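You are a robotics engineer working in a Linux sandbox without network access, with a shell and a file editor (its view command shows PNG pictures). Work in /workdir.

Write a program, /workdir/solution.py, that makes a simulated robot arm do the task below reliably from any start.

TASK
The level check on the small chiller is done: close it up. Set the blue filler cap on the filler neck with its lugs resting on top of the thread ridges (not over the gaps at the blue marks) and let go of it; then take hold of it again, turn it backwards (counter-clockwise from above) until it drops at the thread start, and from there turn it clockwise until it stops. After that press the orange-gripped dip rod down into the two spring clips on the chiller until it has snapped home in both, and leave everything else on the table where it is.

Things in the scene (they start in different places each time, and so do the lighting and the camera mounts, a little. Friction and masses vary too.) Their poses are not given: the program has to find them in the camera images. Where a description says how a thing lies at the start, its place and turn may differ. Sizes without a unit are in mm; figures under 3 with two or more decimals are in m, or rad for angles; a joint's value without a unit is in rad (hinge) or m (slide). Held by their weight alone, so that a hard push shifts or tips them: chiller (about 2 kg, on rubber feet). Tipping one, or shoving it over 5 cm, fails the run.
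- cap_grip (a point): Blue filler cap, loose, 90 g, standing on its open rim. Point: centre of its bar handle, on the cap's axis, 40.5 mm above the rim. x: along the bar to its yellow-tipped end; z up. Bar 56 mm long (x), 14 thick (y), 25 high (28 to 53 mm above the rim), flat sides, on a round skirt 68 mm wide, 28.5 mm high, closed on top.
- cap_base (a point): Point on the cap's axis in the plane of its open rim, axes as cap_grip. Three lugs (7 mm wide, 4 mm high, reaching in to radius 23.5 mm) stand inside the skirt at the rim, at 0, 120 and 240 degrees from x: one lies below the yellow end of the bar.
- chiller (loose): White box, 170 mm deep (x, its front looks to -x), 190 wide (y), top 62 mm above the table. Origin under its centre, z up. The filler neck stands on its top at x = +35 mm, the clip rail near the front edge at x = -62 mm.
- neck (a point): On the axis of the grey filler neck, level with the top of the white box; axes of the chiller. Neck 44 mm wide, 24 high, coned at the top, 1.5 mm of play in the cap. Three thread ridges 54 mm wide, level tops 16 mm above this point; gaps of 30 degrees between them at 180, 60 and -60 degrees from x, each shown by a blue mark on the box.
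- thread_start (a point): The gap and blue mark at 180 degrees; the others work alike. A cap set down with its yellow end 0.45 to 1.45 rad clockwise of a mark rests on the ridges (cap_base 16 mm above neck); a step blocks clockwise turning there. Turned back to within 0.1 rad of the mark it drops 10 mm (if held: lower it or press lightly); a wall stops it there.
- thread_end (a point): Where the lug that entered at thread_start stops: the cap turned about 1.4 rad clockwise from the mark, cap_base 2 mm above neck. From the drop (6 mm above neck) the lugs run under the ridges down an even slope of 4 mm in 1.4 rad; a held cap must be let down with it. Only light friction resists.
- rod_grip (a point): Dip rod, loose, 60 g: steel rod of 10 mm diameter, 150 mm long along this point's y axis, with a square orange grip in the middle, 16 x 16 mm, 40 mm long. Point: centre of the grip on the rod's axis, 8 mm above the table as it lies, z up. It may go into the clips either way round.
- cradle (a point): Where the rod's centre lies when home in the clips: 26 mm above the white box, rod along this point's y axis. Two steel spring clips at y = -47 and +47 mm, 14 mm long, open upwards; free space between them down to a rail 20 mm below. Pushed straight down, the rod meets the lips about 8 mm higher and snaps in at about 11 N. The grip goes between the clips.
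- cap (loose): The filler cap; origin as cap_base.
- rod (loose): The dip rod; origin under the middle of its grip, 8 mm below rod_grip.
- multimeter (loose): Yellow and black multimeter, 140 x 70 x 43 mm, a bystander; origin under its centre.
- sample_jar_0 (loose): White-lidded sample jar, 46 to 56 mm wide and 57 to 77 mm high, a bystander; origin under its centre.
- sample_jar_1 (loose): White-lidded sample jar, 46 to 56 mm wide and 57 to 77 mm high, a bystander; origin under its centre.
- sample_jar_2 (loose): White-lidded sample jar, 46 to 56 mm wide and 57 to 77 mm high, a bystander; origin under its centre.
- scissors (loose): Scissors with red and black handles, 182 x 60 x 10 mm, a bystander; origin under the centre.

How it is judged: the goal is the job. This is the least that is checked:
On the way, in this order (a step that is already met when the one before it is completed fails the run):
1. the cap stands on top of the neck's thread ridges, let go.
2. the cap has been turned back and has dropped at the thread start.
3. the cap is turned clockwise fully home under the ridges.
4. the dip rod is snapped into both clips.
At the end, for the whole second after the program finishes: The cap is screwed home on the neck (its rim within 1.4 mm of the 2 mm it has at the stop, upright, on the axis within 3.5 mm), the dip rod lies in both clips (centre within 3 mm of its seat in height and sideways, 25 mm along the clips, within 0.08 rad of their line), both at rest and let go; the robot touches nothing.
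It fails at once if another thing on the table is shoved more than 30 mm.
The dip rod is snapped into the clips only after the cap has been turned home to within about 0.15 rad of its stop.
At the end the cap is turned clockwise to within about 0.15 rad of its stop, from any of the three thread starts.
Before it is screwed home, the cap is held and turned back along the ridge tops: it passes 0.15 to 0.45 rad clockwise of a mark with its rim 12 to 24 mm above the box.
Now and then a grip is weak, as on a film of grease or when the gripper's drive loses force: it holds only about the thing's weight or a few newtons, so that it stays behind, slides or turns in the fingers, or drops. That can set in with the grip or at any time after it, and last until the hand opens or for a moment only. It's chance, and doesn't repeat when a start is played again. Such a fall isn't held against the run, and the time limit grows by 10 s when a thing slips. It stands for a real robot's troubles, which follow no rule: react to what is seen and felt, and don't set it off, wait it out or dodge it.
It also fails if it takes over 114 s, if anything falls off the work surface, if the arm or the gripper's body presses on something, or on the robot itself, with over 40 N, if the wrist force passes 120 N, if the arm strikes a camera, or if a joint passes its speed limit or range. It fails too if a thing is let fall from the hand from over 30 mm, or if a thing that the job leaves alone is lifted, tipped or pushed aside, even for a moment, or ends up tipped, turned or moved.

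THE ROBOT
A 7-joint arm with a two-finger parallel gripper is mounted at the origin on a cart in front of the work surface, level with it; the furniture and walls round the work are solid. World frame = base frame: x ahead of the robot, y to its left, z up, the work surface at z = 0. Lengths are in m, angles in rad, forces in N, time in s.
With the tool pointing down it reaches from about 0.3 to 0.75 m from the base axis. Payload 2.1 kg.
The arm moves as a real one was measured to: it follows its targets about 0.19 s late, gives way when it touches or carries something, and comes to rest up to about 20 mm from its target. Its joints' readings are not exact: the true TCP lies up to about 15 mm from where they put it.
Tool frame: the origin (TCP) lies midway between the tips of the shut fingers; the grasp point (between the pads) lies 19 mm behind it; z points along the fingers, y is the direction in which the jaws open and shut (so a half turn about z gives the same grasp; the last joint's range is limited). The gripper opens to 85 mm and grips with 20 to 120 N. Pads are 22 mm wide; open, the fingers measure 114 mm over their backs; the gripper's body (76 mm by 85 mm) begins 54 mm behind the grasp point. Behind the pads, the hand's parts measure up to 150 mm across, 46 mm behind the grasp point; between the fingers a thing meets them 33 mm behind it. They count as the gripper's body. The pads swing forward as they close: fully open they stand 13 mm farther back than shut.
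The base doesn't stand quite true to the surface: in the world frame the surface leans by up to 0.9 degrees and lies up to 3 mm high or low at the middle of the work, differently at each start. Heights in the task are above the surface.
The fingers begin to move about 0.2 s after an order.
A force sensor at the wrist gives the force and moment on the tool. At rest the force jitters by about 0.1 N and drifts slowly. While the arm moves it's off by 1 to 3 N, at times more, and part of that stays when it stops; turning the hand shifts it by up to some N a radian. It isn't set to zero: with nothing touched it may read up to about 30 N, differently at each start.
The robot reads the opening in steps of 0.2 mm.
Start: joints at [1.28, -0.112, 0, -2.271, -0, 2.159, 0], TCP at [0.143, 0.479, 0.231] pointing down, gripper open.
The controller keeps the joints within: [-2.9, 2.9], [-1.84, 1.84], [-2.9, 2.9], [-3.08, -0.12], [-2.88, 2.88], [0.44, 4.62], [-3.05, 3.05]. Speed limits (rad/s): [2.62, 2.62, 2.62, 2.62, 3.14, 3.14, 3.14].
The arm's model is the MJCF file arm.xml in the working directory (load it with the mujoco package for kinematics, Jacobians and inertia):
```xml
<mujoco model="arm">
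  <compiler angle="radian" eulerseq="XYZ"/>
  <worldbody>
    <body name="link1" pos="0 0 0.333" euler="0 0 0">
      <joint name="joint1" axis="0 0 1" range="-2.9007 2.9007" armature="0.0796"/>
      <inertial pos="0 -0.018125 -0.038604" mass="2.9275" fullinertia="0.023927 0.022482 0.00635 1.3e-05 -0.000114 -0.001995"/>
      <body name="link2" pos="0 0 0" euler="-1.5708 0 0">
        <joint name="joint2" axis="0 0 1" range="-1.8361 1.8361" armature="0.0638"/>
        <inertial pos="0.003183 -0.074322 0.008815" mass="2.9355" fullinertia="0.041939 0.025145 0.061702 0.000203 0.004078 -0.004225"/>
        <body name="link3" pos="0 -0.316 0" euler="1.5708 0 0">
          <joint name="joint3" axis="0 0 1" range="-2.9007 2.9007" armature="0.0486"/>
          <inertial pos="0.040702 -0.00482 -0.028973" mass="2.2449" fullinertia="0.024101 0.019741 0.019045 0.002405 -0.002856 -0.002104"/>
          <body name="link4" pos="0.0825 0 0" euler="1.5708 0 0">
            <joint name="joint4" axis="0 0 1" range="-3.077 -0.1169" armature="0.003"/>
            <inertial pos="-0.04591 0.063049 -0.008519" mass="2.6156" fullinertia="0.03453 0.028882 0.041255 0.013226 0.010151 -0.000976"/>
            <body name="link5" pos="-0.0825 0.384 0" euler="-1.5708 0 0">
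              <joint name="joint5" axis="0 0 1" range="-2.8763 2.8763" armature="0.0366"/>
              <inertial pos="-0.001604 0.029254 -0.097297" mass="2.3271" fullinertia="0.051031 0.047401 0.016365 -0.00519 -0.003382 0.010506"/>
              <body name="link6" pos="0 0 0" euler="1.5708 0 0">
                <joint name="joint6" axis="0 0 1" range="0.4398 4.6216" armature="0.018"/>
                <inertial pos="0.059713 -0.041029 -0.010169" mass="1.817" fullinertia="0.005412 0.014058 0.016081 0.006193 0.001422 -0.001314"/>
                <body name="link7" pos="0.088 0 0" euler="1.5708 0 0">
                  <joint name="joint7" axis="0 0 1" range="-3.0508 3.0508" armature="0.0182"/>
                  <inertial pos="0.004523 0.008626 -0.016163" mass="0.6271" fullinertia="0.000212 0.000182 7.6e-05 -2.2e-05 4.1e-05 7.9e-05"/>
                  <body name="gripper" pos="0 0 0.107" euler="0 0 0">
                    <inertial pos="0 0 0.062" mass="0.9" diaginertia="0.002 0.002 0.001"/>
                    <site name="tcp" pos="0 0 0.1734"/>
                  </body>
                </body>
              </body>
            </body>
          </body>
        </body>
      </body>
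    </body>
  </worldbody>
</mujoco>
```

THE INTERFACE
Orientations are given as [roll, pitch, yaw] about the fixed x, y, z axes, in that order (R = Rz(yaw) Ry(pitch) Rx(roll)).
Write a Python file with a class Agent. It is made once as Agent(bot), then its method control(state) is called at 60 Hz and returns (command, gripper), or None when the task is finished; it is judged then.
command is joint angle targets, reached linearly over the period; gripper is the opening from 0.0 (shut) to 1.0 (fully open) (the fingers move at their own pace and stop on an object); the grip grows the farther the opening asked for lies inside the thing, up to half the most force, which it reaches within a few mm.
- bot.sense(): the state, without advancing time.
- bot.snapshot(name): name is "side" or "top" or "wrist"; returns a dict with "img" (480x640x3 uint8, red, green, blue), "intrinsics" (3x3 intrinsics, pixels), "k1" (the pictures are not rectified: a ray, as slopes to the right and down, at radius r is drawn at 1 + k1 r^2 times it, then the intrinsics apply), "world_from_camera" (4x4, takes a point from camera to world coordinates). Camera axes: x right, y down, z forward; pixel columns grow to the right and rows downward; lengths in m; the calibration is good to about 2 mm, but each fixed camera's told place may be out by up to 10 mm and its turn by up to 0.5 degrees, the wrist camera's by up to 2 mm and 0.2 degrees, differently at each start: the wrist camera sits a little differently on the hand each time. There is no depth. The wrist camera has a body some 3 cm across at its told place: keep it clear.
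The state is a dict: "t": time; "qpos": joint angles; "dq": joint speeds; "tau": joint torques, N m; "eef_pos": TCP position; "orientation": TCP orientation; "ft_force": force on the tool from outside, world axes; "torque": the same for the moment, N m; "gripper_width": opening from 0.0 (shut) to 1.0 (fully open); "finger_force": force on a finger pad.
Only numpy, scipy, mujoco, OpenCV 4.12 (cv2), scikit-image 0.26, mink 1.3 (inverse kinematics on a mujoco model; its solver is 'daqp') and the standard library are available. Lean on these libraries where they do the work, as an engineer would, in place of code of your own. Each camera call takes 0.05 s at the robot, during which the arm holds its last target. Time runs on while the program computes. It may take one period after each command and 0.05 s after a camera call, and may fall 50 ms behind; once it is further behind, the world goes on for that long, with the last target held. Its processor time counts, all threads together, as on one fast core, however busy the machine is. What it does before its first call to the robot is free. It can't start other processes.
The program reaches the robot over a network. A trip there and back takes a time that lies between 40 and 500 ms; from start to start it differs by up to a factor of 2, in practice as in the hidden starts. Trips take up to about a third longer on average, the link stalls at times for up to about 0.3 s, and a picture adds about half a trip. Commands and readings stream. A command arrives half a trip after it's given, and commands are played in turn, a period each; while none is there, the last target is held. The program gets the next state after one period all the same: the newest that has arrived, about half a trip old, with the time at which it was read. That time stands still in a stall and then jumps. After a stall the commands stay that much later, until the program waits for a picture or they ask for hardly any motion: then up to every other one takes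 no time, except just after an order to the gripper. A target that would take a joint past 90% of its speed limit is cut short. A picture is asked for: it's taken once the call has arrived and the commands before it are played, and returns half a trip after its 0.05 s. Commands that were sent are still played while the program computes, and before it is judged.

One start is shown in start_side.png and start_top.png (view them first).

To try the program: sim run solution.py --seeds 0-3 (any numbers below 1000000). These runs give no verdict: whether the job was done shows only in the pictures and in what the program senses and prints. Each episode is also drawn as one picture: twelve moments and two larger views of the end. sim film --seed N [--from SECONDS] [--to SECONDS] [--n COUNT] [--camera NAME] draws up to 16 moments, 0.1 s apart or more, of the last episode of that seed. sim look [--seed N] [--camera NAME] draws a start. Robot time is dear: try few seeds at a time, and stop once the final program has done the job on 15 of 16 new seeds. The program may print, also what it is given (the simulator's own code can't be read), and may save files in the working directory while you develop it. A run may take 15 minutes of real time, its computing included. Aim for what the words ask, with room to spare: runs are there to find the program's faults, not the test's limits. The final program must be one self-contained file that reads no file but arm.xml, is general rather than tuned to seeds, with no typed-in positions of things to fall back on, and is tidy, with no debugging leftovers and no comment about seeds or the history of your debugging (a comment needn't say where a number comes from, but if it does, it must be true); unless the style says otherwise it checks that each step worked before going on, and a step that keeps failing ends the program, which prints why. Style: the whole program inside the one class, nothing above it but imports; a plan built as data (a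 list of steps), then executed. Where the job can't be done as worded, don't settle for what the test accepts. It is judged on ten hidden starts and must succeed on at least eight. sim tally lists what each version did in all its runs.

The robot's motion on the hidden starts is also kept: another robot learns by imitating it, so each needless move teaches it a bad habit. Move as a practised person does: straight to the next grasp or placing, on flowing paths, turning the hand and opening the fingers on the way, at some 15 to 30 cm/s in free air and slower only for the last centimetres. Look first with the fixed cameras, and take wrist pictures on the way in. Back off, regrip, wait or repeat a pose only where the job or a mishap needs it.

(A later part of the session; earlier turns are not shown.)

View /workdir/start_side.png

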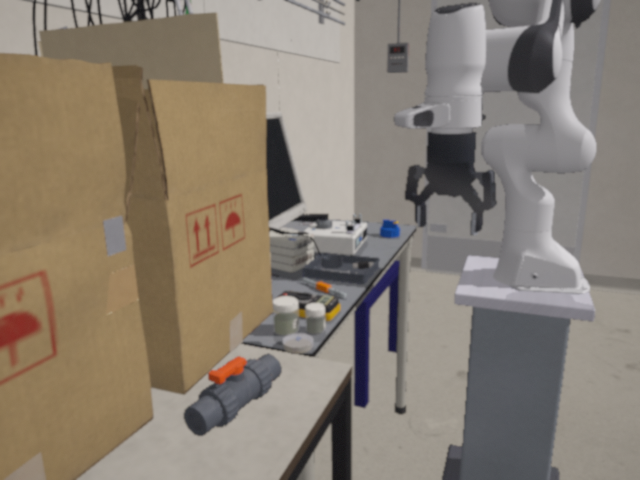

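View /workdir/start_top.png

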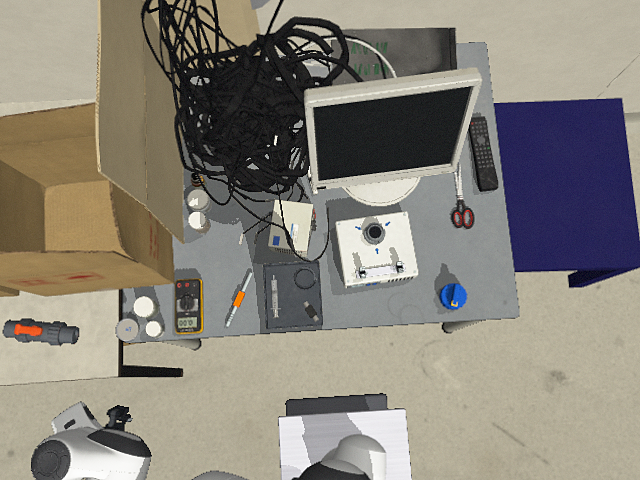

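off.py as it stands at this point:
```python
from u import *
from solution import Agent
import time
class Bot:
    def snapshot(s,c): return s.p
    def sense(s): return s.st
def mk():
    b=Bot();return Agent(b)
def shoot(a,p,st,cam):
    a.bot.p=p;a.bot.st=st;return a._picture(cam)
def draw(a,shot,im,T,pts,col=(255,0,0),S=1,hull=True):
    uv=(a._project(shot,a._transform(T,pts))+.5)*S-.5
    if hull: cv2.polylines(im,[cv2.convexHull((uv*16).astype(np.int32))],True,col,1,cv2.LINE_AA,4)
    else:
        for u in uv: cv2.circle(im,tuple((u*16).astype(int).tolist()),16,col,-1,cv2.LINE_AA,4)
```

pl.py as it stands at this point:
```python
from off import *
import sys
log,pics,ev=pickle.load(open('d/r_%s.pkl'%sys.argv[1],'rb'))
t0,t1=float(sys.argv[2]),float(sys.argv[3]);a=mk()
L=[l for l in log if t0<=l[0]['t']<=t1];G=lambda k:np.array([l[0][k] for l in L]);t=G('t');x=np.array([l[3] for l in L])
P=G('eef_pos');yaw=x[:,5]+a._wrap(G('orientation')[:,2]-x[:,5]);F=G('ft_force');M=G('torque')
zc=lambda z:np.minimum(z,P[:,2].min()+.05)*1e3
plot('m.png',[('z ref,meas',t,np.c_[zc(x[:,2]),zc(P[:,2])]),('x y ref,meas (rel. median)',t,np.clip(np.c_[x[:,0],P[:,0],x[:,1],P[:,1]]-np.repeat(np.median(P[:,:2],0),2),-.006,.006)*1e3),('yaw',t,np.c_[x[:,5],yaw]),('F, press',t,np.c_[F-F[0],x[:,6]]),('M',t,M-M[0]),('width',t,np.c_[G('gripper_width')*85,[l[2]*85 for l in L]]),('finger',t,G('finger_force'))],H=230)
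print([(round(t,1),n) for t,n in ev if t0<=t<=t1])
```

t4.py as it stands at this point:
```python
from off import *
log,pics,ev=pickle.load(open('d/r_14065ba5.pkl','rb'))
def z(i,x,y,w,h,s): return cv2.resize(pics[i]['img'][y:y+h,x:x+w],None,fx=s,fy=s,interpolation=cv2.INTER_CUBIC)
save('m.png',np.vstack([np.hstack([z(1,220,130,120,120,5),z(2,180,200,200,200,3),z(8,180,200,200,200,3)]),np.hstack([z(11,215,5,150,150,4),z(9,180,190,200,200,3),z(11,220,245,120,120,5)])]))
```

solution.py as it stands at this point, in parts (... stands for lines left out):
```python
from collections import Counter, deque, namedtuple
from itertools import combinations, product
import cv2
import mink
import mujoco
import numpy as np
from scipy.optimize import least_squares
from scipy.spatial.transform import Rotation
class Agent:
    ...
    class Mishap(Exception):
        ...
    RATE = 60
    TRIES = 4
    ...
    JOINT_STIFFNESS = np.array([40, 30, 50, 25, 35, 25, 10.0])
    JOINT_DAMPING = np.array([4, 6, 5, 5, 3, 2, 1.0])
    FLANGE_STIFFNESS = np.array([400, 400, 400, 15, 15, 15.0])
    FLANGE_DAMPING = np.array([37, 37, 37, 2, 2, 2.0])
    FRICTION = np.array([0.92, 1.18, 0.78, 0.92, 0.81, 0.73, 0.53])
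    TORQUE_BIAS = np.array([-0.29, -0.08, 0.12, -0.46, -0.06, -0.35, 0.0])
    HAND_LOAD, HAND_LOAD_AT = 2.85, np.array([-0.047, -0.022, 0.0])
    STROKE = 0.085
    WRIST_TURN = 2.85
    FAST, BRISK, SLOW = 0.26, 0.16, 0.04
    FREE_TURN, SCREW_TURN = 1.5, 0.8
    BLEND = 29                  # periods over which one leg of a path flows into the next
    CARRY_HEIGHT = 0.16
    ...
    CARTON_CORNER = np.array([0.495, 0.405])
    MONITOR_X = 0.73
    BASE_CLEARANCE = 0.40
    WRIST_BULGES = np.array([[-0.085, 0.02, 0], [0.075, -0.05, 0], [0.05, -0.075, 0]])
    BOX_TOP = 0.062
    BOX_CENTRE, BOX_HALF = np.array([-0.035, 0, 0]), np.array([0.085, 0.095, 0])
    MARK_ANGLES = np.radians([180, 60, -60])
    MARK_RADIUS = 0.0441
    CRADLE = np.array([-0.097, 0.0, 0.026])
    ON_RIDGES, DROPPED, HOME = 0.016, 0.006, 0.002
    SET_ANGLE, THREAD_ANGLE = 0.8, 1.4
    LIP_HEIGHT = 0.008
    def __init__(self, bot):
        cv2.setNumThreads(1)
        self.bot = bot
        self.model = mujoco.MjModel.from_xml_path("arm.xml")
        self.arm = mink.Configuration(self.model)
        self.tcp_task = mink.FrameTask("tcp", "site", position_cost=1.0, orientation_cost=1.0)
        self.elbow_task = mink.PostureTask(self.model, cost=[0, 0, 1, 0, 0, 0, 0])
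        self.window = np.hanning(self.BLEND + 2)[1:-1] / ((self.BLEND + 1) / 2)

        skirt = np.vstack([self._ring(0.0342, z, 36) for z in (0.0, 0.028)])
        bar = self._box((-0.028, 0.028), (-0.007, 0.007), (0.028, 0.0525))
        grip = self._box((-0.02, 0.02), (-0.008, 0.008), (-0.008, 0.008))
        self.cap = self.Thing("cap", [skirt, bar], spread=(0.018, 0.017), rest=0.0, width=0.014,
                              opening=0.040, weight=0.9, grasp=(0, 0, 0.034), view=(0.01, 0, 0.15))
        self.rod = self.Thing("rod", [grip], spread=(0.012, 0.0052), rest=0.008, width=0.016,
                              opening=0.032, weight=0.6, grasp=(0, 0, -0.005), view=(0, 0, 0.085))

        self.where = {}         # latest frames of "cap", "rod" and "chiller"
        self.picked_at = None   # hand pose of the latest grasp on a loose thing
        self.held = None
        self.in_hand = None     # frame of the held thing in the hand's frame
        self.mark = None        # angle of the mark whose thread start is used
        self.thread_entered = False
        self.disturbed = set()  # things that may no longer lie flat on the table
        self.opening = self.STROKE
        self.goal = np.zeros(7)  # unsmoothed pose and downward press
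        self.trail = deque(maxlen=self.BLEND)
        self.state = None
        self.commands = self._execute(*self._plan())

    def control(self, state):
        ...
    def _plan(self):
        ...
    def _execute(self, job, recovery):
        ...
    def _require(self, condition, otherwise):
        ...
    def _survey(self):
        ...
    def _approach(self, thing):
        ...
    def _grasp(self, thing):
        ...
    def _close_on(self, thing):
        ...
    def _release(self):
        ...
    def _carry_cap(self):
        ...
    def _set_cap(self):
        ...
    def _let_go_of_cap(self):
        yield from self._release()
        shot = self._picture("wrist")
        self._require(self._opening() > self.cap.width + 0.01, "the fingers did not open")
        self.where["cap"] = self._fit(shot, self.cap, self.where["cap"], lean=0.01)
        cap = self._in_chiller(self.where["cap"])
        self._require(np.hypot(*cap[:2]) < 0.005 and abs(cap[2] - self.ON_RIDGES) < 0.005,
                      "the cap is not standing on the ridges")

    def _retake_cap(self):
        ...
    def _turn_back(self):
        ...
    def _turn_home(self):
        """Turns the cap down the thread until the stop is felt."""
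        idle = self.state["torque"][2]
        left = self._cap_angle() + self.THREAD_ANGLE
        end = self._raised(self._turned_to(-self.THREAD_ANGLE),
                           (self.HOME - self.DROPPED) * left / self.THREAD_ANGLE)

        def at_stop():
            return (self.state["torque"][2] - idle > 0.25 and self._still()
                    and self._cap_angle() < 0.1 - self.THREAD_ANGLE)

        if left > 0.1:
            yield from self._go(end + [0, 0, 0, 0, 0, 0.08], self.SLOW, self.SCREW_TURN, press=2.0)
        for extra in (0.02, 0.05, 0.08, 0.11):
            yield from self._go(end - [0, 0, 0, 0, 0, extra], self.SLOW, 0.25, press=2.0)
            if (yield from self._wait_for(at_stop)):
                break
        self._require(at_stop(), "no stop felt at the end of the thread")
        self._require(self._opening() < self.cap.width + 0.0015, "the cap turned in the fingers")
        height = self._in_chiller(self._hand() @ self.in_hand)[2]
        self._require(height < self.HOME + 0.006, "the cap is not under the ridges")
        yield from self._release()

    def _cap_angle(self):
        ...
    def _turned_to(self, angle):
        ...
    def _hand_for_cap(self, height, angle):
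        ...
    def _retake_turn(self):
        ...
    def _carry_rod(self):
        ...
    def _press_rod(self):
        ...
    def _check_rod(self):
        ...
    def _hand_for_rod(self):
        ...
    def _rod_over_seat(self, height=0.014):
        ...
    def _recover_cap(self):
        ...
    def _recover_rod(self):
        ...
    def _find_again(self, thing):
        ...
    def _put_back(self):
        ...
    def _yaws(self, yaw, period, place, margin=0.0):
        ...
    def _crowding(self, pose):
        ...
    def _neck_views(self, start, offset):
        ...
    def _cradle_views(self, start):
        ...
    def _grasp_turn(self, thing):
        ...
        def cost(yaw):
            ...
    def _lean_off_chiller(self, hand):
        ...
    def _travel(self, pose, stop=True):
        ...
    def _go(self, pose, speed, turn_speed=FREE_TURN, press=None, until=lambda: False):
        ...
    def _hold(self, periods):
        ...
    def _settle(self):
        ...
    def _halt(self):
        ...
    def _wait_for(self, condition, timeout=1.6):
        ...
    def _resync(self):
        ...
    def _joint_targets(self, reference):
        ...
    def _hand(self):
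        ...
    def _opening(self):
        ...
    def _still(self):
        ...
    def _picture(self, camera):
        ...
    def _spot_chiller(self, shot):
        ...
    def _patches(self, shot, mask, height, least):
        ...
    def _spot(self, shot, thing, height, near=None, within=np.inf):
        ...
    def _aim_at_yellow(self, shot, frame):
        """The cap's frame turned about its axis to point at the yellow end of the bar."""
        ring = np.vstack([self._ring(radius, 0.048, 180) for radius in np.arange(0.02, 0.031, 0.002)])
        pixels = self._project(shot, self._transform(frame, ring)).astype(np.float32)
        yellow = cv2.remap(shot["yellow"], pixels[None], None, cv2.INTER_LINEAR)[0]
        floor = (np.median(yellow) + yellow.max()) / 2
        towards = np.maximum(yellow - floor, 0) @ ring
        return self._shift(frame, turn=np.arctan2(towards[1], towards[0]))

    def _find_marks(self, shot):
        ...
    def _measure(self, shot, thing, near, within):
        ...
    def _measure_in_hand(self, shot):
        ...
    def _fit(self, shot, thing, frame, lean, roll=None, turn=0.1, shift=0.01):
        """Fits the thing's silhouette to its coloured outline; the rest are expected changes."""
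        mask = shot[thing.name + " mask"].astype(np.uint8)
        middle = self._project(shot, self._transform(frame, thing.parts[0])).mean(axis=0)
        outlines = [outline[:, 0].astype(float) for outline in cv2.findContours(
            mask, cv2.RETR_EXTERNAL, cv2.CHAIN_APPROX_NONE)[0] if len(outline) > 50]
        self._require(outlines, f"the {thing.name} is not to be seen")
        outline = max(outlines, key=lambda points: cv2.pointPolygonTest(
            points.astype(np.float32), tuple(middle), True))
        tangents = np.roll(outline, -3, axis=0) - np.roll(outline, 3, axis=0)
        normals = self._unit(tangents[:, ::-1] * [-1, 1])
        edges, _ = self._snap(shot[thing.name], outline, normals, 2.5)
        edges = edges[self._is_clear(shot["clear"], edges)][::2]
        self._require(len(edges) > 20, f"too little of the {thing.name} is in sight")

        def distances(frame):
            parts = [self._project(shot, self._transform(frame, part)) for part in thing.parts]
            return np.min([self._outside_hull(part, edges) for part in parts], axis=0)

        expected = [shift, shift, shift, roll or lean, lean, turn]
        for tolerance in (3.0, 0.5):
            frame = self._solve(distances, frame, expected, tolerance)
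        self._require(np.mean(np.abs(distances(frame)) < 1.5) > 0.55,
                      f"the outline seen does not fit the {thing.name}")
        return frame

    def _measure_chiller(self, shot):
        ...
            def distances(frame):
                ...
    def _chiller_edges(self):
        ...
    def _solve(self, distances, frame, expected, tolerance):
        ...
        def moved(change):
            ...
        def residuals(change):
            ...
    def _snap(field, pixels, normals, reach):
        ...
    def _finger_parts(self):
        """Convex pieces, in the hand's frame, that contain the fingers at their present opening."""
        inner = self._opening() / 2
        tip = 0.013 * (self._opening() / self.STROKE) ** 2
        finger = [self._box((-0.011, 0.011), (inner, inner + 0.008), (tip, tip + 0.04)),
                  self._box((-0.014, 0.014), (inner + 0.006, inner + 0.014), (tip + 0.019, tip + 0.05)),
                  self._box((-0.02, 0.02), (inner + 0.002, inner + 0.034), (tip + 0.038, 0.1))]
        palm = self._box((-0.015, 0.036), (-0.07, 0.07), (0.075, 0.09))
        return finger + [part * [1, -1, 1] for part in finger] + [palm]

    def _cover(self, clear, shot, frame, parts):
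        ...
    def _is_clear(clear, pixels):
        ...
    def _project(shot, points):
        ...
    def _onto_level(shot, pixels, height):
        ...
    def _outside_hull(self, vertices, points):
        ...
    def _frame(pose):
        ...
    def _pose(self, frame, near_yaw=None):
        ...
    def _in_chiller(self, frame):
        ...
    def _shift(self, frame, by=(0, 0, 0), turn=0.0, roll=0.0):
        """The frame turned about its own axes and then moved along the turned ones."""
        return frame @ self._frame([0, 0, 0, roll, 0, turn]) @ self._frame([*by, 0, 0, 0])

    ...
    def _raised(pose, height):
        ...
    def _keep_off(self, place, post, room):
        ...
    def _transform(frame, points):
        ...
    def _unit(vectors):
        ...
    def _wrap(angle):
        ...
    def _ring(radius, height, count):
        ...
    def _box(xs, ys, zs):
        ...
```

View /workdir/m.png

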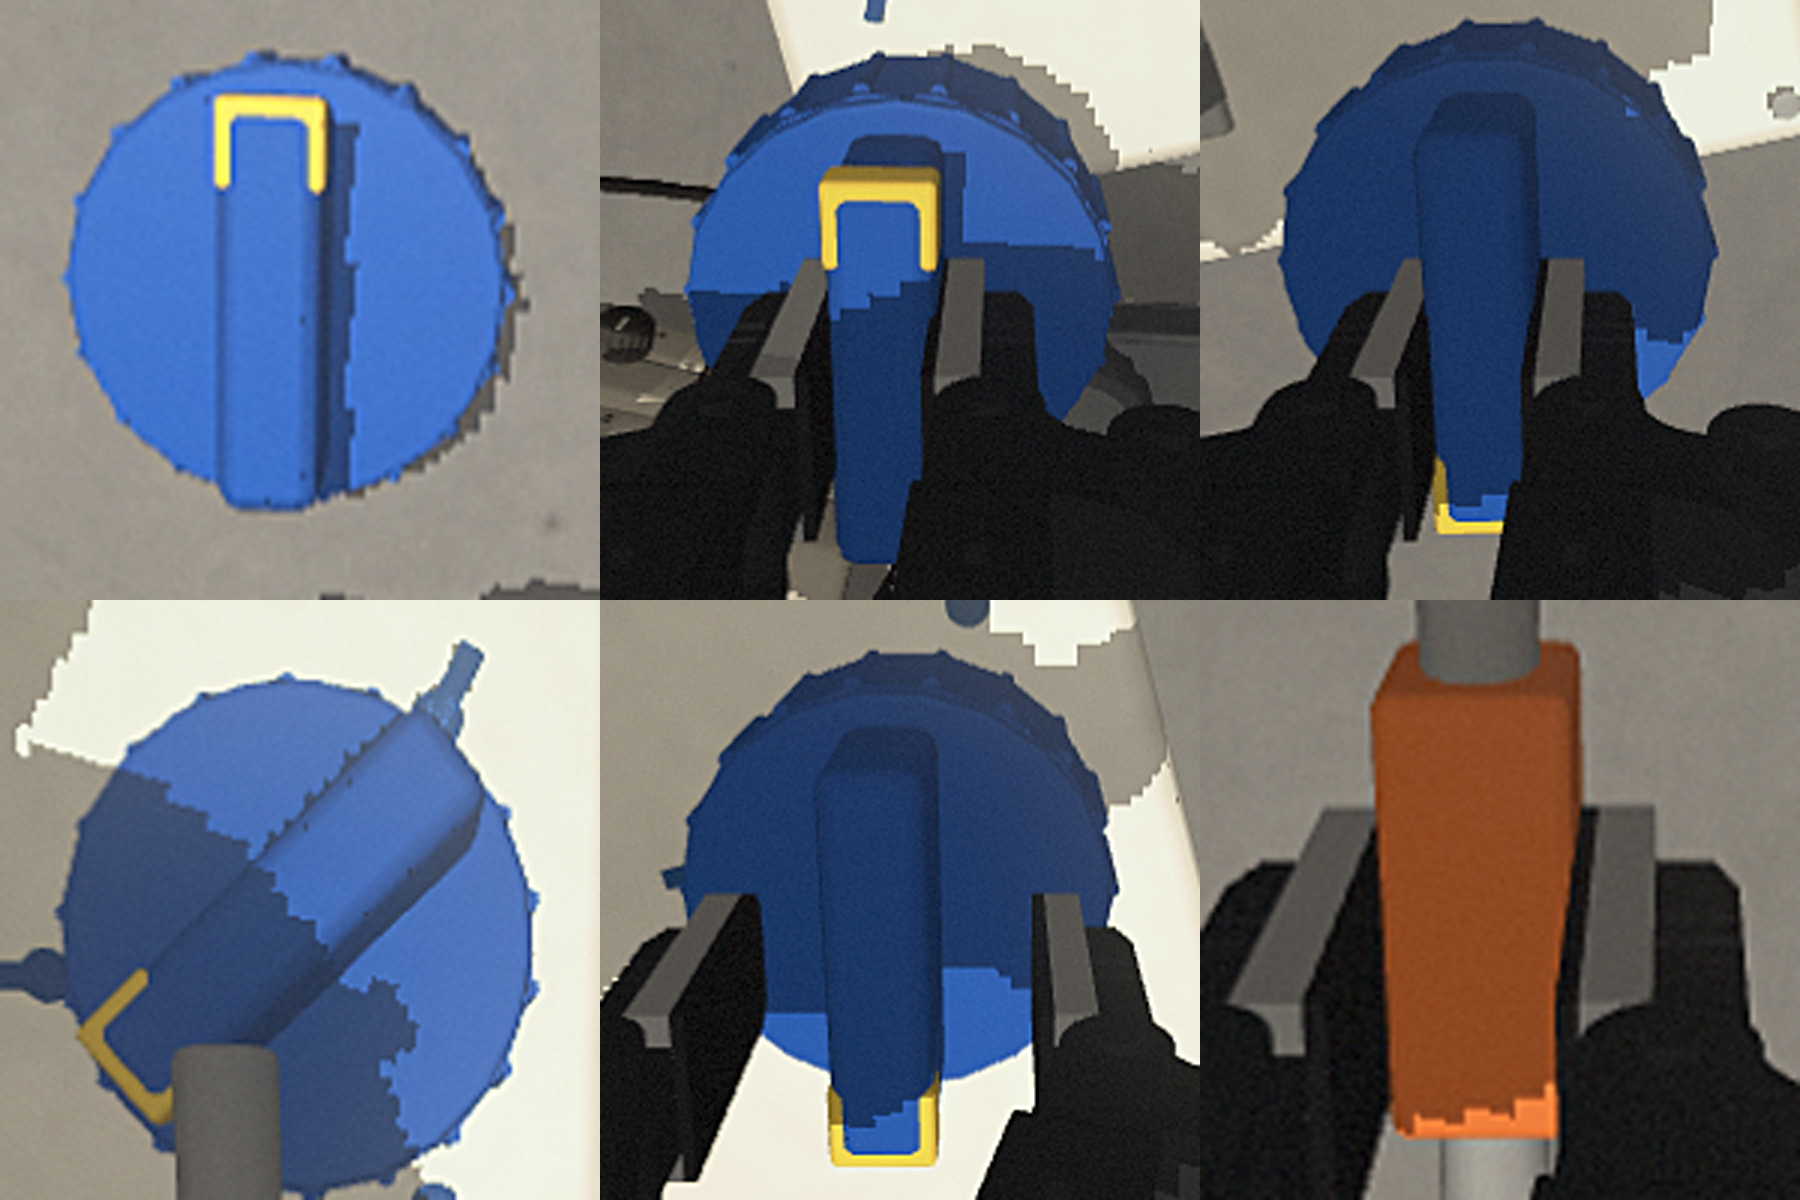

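```bash
cd /workdir; python - <<'E'
s=open('solution.py').read()
def rep(a,b):
    global s
    assert a in s,a
    s=s.replace(a,b)
rep('''        """The frame turned about its own axes and then moved along the turned ones."""
        return frame @ self._frame([0, 0, 0, roll, 0, turn]) @ self._frame([*by, 0, 0, 0])''','''        """The frame moved along its own axes and then turned."""
        return frame @ self._frame([*by, roll, 0, turn])''')
rep("view=(0.01, 0, 0.15)","view=(0, 0, 0.15)")
rep('''        floor = (np.median(yellow) + yellow.max()) / 2
        towards = np.maximum(yellow - floor, 0) @ ring
''','''        floor = (max(np.median(yellow), min(0, yellow.max() - 0.1)) + yellow.max()) / 2
        near_peak = self._unit(ring[:, :2]) @ self._unit(ring[yellow.argmax(), :2]) > 0.6
        towards = (np.maximum(yellow - floor, 0) * near_peak) @ ring
''')
rep('''        edges = edges[self._is_clear(shot["clear"], edges)][::2]
''','''        usable = self._is_clear(shot["clear"], edges)
        if thing is self.cap:
            beyond = (edges + 2.5 * normals).astype(np.float32)
            usable &= cv2.remap(shot["yellow"], beyond[None], None, cv2.INTER_LINEAR)[0] < 0.17
        edges = edges[usable][::2]
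''')
rep('self._fit(shot, self.cap, self.where["cap"], lean=0.01)','self._fit(shot, self.cap, self.where["cap"], lean=0.01, turn=0.003)')
rep('''        finger = [self._box((-0.011, 0.011), (inner, inner + 0.008), (tip, tip + 0.04)),
                  self._box((-0.014, 0.014), (inner + 0.006, inner + 0.014), (tip + 0.019, tip + 0.05)),
                  self._box((-0.02, 0.02), (inner + 0.002, inner + 0.034), (tip + 0.038, 0.1))]
        palm = self._box((-0.015, 0.036), (-0.07, 0.07), (0.075, 0.09))''','''        finger = [self._box((-0.01, 0.011), (inner, inner + 0.008), (tip, tip + 0.038)),
                  self._box((-0.012, 0.012), (inner + 0.006, inner + 0.015), (tip + 0.019, tip + 0.05)),
                  self._box((-0.016, 0.016), (inner + 0.003, inner + 0.034), (tip + 0.04, 0.09))]
        palm = self._box((-0.011, 0.036), (-0.07, 0.07), (0.075, 0.09))''')
rep('''        def at_stop():
            return (self.state["torque"][2] - idle > 0.25 and self._still()
                    and self._cap_angle() < 0.1 - self.THREAD_ANGLE)
''','''        def at_stop():
            nonlocal idle
            if self._cap_angle() > 0.1 - self.THREAD_ANGLE:
                idle = self.state["torque"][2]  # the sensor's zero moves as the hand turns
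            return self.state["torque"][2] - idle > 0.15 and self._still()
''')
rep("for extra in (0.02, 0.05, 0.08, 0.11)","for extra in (0.035, 0.065, 0.095, 0.125)")
open('solution.py','w').write(s)
E
cat > t5.py <<'E'
from off import *
log,pics,ev=pickle.load(open('d/r_14065ba5.pkl','rb'))
for rb,rt,zb in [(.0327,.0327,0),(.033,.033,0),(.0335,.033,0),(.0335,.0325,0),(.034,.0325,0),(.0335,.033,.003)]:
  print(rb,rt,zb)
  for i in (1,3,5,7,2,4,6,8,9,11,12):
    a=mk();p=pics[i];s=shoot(a,p,p['st'],'wrist')
    cap=a.cap=a.cap._replace(parts=[np.vstack([a._ring(rb,zb,48),a._ring(rt,.028,48)]),a.cap.parts[1]])
    H=a._hand();C=pics[8]['after']['chiller']
    try:
      if i in(1,3,5,7):
        a._measure(s,cap,p['before']['cap'][:3,3],.06);print('  table',a._pose(a.where['cap'],0)*1e3,a._pose(np.linalg.inv(H)@a.where['cap'],0)[5])
      elif i<9:
        T=a._fit(s,cap,H@a._frame([0,0,-.029,0,0,0]),lean=.03,roll=.003,turn=.003);print('  hand ',a._pose(np.linalg.inv(H)@T,0)*1e3)
      else:
        C=p['after']['chiller'];T=a._fit(s,cap,p['before']['cap'],lean=.01,turn=.003);print('  neck ',a._pose(np.linalg.inv(C)@T,0)*1e3)
    except a.Mishap as e: print(e)
E
python t5.py; python pl.py 14065ba5 50 62
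```

View /workdir/m.png

```text
0.0327 0.0327 0
  table [  450.6212  -327.9073     5.8836     0.4367    -0.4358 -1482.9081] 3.105046013101327
  table [  453.4447  -328.1433     6.1629     1.0444     0.1839 -1247.9285] -3.1311259143708545
  table [  455.4669  -327.2954     5.9285     0.5842     0.6924 -1020.2544] -3.129963618940842
  table [ 458.4575 -328.9422    5.3206   -2.1591   -0.3272 -777.4269] 0.0013165585654397738
  hand  [ -0.2266  -0.0751 -28.9091  -1.511  -31.8846   0.6214]
  hand  [ -0.8766  -0.0678 -29.1175  -0.6978 -29.809    0.4524]
  hand  [  4.0403  -0.5065 -30.0981  -1.8279 -92.9223  -0.4849]
  hand  [ -5.6101  -0.7338 -29.926   -1.4998 -71.5458  -0.2205]
  neck  [   -0.4008     2.5648    16.972    -14.4439     6.7762 -1849.5697]
  neck  [    1.0484    -0.3257     2.37      -2.218     -9.0983 -2462.6617]
  neck  [    0.7608     0.0622     2.6013    -4.2992   -10.8771 -2462.1022]
0.033 0.033 0
  table [  450.8123  -327.578      3.601     -0.8329    -0.1631 -1483.6403] 3.104313079674733
  table [  453.3934  -327.5522     4.0611    -0.4881    -0.4366 -1257.0379] -3.140235935300986
  table [  455.282   -326.7491     3.8123    -0.5912     0.0444 -1022.1587] -3.131868639450423
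  table [ 458.8393 -329.5158    3.0145   -2.139    -0.3728 -773.9249] 0.004818588142265323
  hand  [  0.2462  -0.1875 -29.8735  -1.3237 -22.4081   0.5997]
  hand  [ -0.3884  -0.1855 -30.1093  -0.0295 -20.8221   0.3181]
  hand  [  4.5892  -0.6392 -31.3209  -2.1305 -79.6234  -0.5081]
  hand  [ -5.1169  -0.8576 -31.2046  -1.0471 -58.0339  -0.0761]
  neck  [   -0.6667     2.0681    15.679    -14.1491     4.6036 -1849.8705]
  neck  [    0.7795    -0.1486     0.455     -7.4982    -1.4722 -2462.5487]
  neck  [    0.5083     0.2514     0.9322    -8.2787    -4.4187 -2461.1975]
0.0335 0.033 0
  table [  450.9809  -327.3092     2.869      0.3933    -1.1918 -1475.7281] 3.1122262634390694
  table [  453.3466  -326.9497     2.8556     0.1786     0.6922 -1251.0742] -3.134272241920495
  table [  455.1143  -326.1972     2.6363    -0.1552     0.7255 -1024.0889] -3.1337987446020477
  table [ 459.2185 -330.028     1.8259   -2.3663   -0.7078 -774.4243] 0.004319187094099952
  hand  [  0.8965  -0.2792 -29.9401  -2.8247 -40.965    0.3624]
  hand  [  0.2697  -0.2612 -30.2037  -1.5558 -38.8316   0.1975]
  hand  [  5.2161  -0.71   -31.2808  -3.2985 -97.7686  -0.5043]
  hand  [ -4.4534  -0.9218 -31.3545  -1.9508 -88.1211   0.1514]
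  neck  [   -1.06       1.5006    14.9288   -23.4444     9.7434 -1849.626 ]
the outline seen does not fit the cap
  neck  [    0.2123     0.6022     0.5524     4.8609     8.7034 -2462.8644]
0.0335 0.0325 0
  table [  450.7516  -327.689      6.1434     3.5131    -1.3095 -1489.0465] 3.0989093610594143
  table [  453.4407  -327.4759     5.383      3.4557     0.6037 -1252.5135] -3.13570962260545
  table [  455.3098  -326.6587     5.1748     3.0397     1.9914 -1011.407 ] -3.1211147354211035
  table [ 458.9981 -329.6892    4.1914   -1.8699   -0.6049 -774.327 ] 0.00441672211745292
  hand  [  0.7156  -0.1266 -28.198   -4.1152 -77.3587   1.1568]
  hand  [  0.0747  -0.1072 -28.398   -3.2261 -75.635    1.2157]
  hand  [   4.7491   -0.4897  -28.9181   -3.8243 -116.6115   -0.621 ]
  hand  [  -4.8026   -0.6969  -29.105    -2.4778 -106.0446    0.2868]
  neck  [   -1.0497     1.7646    16.0217   -19.8358     2.1609 -1848.2783]
  neck  [    0.9099     0.1516     2.7471    15.5862    -0.672  -2462.7572]
  neck  [    0.5394     0.5822     3.0992    20.8915     1.9682 -2462.6531]
0.034 0.0325 0
  table [  450.882   -327.4185     5.3546     4.1204    -0.8794 -1491.5894] 3.096366634861914
  table [  453.4815  -327.0701     4.533      3.2394     0.4875 -1270.7591] 3.129229936965908
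  table [  455.186   -326.0851     3.8756     3.0678     1.7223 -1020.2333] -3.1299409007565497
  table [ 459.4318 -330.3737    2.5531   -1.7155   -0.6996 -770.7736] 0.007970218119469408
  hand  [  1.3136  -0.1854 -28.2291  -3.8001 -93.2608   1.0481]
  hand  [  0.6736  -0.1508 -28.3971  -2.9997 -92.1371   0.9205]
  hand  [  4.4967  -0.3439 -26.0606  -1.4569 -78.0905  -0.5806]
  hand  [  -4.255    -0.7074  -29.0617   -2.4709 -121.1091   -0.0083]
  neck  [   -1.4481     1.1847    15.1415   -24.5883    -3.921  -1847.7683]
  neck  [    0.7235     0.5199     2.3595    27.1517     7.329  -2462.6864]
  neck  [    0.3793     0.7446     2.8635    25.0204     7.8957 -2462.034 ]
0.0335 0.033 0.003
  table [  450.9698  -327.3232     2.8949    -0.0434    -0.8529 -1488.6831] 3.0992709344487235
  table [  453.3734  -327.3014     3.5344    -0.4194     0.0721 -1252.5164] -3.135714621814117
  table [  455.2291  -326.5253     3.3223    -0.6305     0.0683 -1022.9582] -3.1326681875431666
  table [ 458.9498 -329.6402    2.6822   -1.7445   -0.5025 -773.7409] 0.005002776889963201
  hand  [  0.2732  -0.1497 -29.9864  -0.8009 -20.374    0.4019]
  hand  [ -0.3455  -0.1703 -30.2364   0.2561 -19.0188  -0.001 ]
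  hand  [  4.4929  -0.5838 -31.0687  -2.2452 -58.2583  -0.7409]
  hand  [ -4.9106  -0.8602 -31.2688  -1.2031 -57.234   -0.1648]
  neck  [   -0.7816     1.98      15.4674   -10.902      4.3866 -1849.7778]
  neck  [    0.7301     0.1295    -0.1716    -5.3343     0.0766 -2462.4874]
  neck  [    0.2453     0.5876     0.5262     3.2068     7.0021 -2463.0194]
[(50.5, 'set cap on ridges'), (52.6, 'let go of cap'), (54.0, 'retake cap'), (55.2, 'turn cap back'), (57.5, 'turn cap home'), (61.3, 'approach rod')]
```

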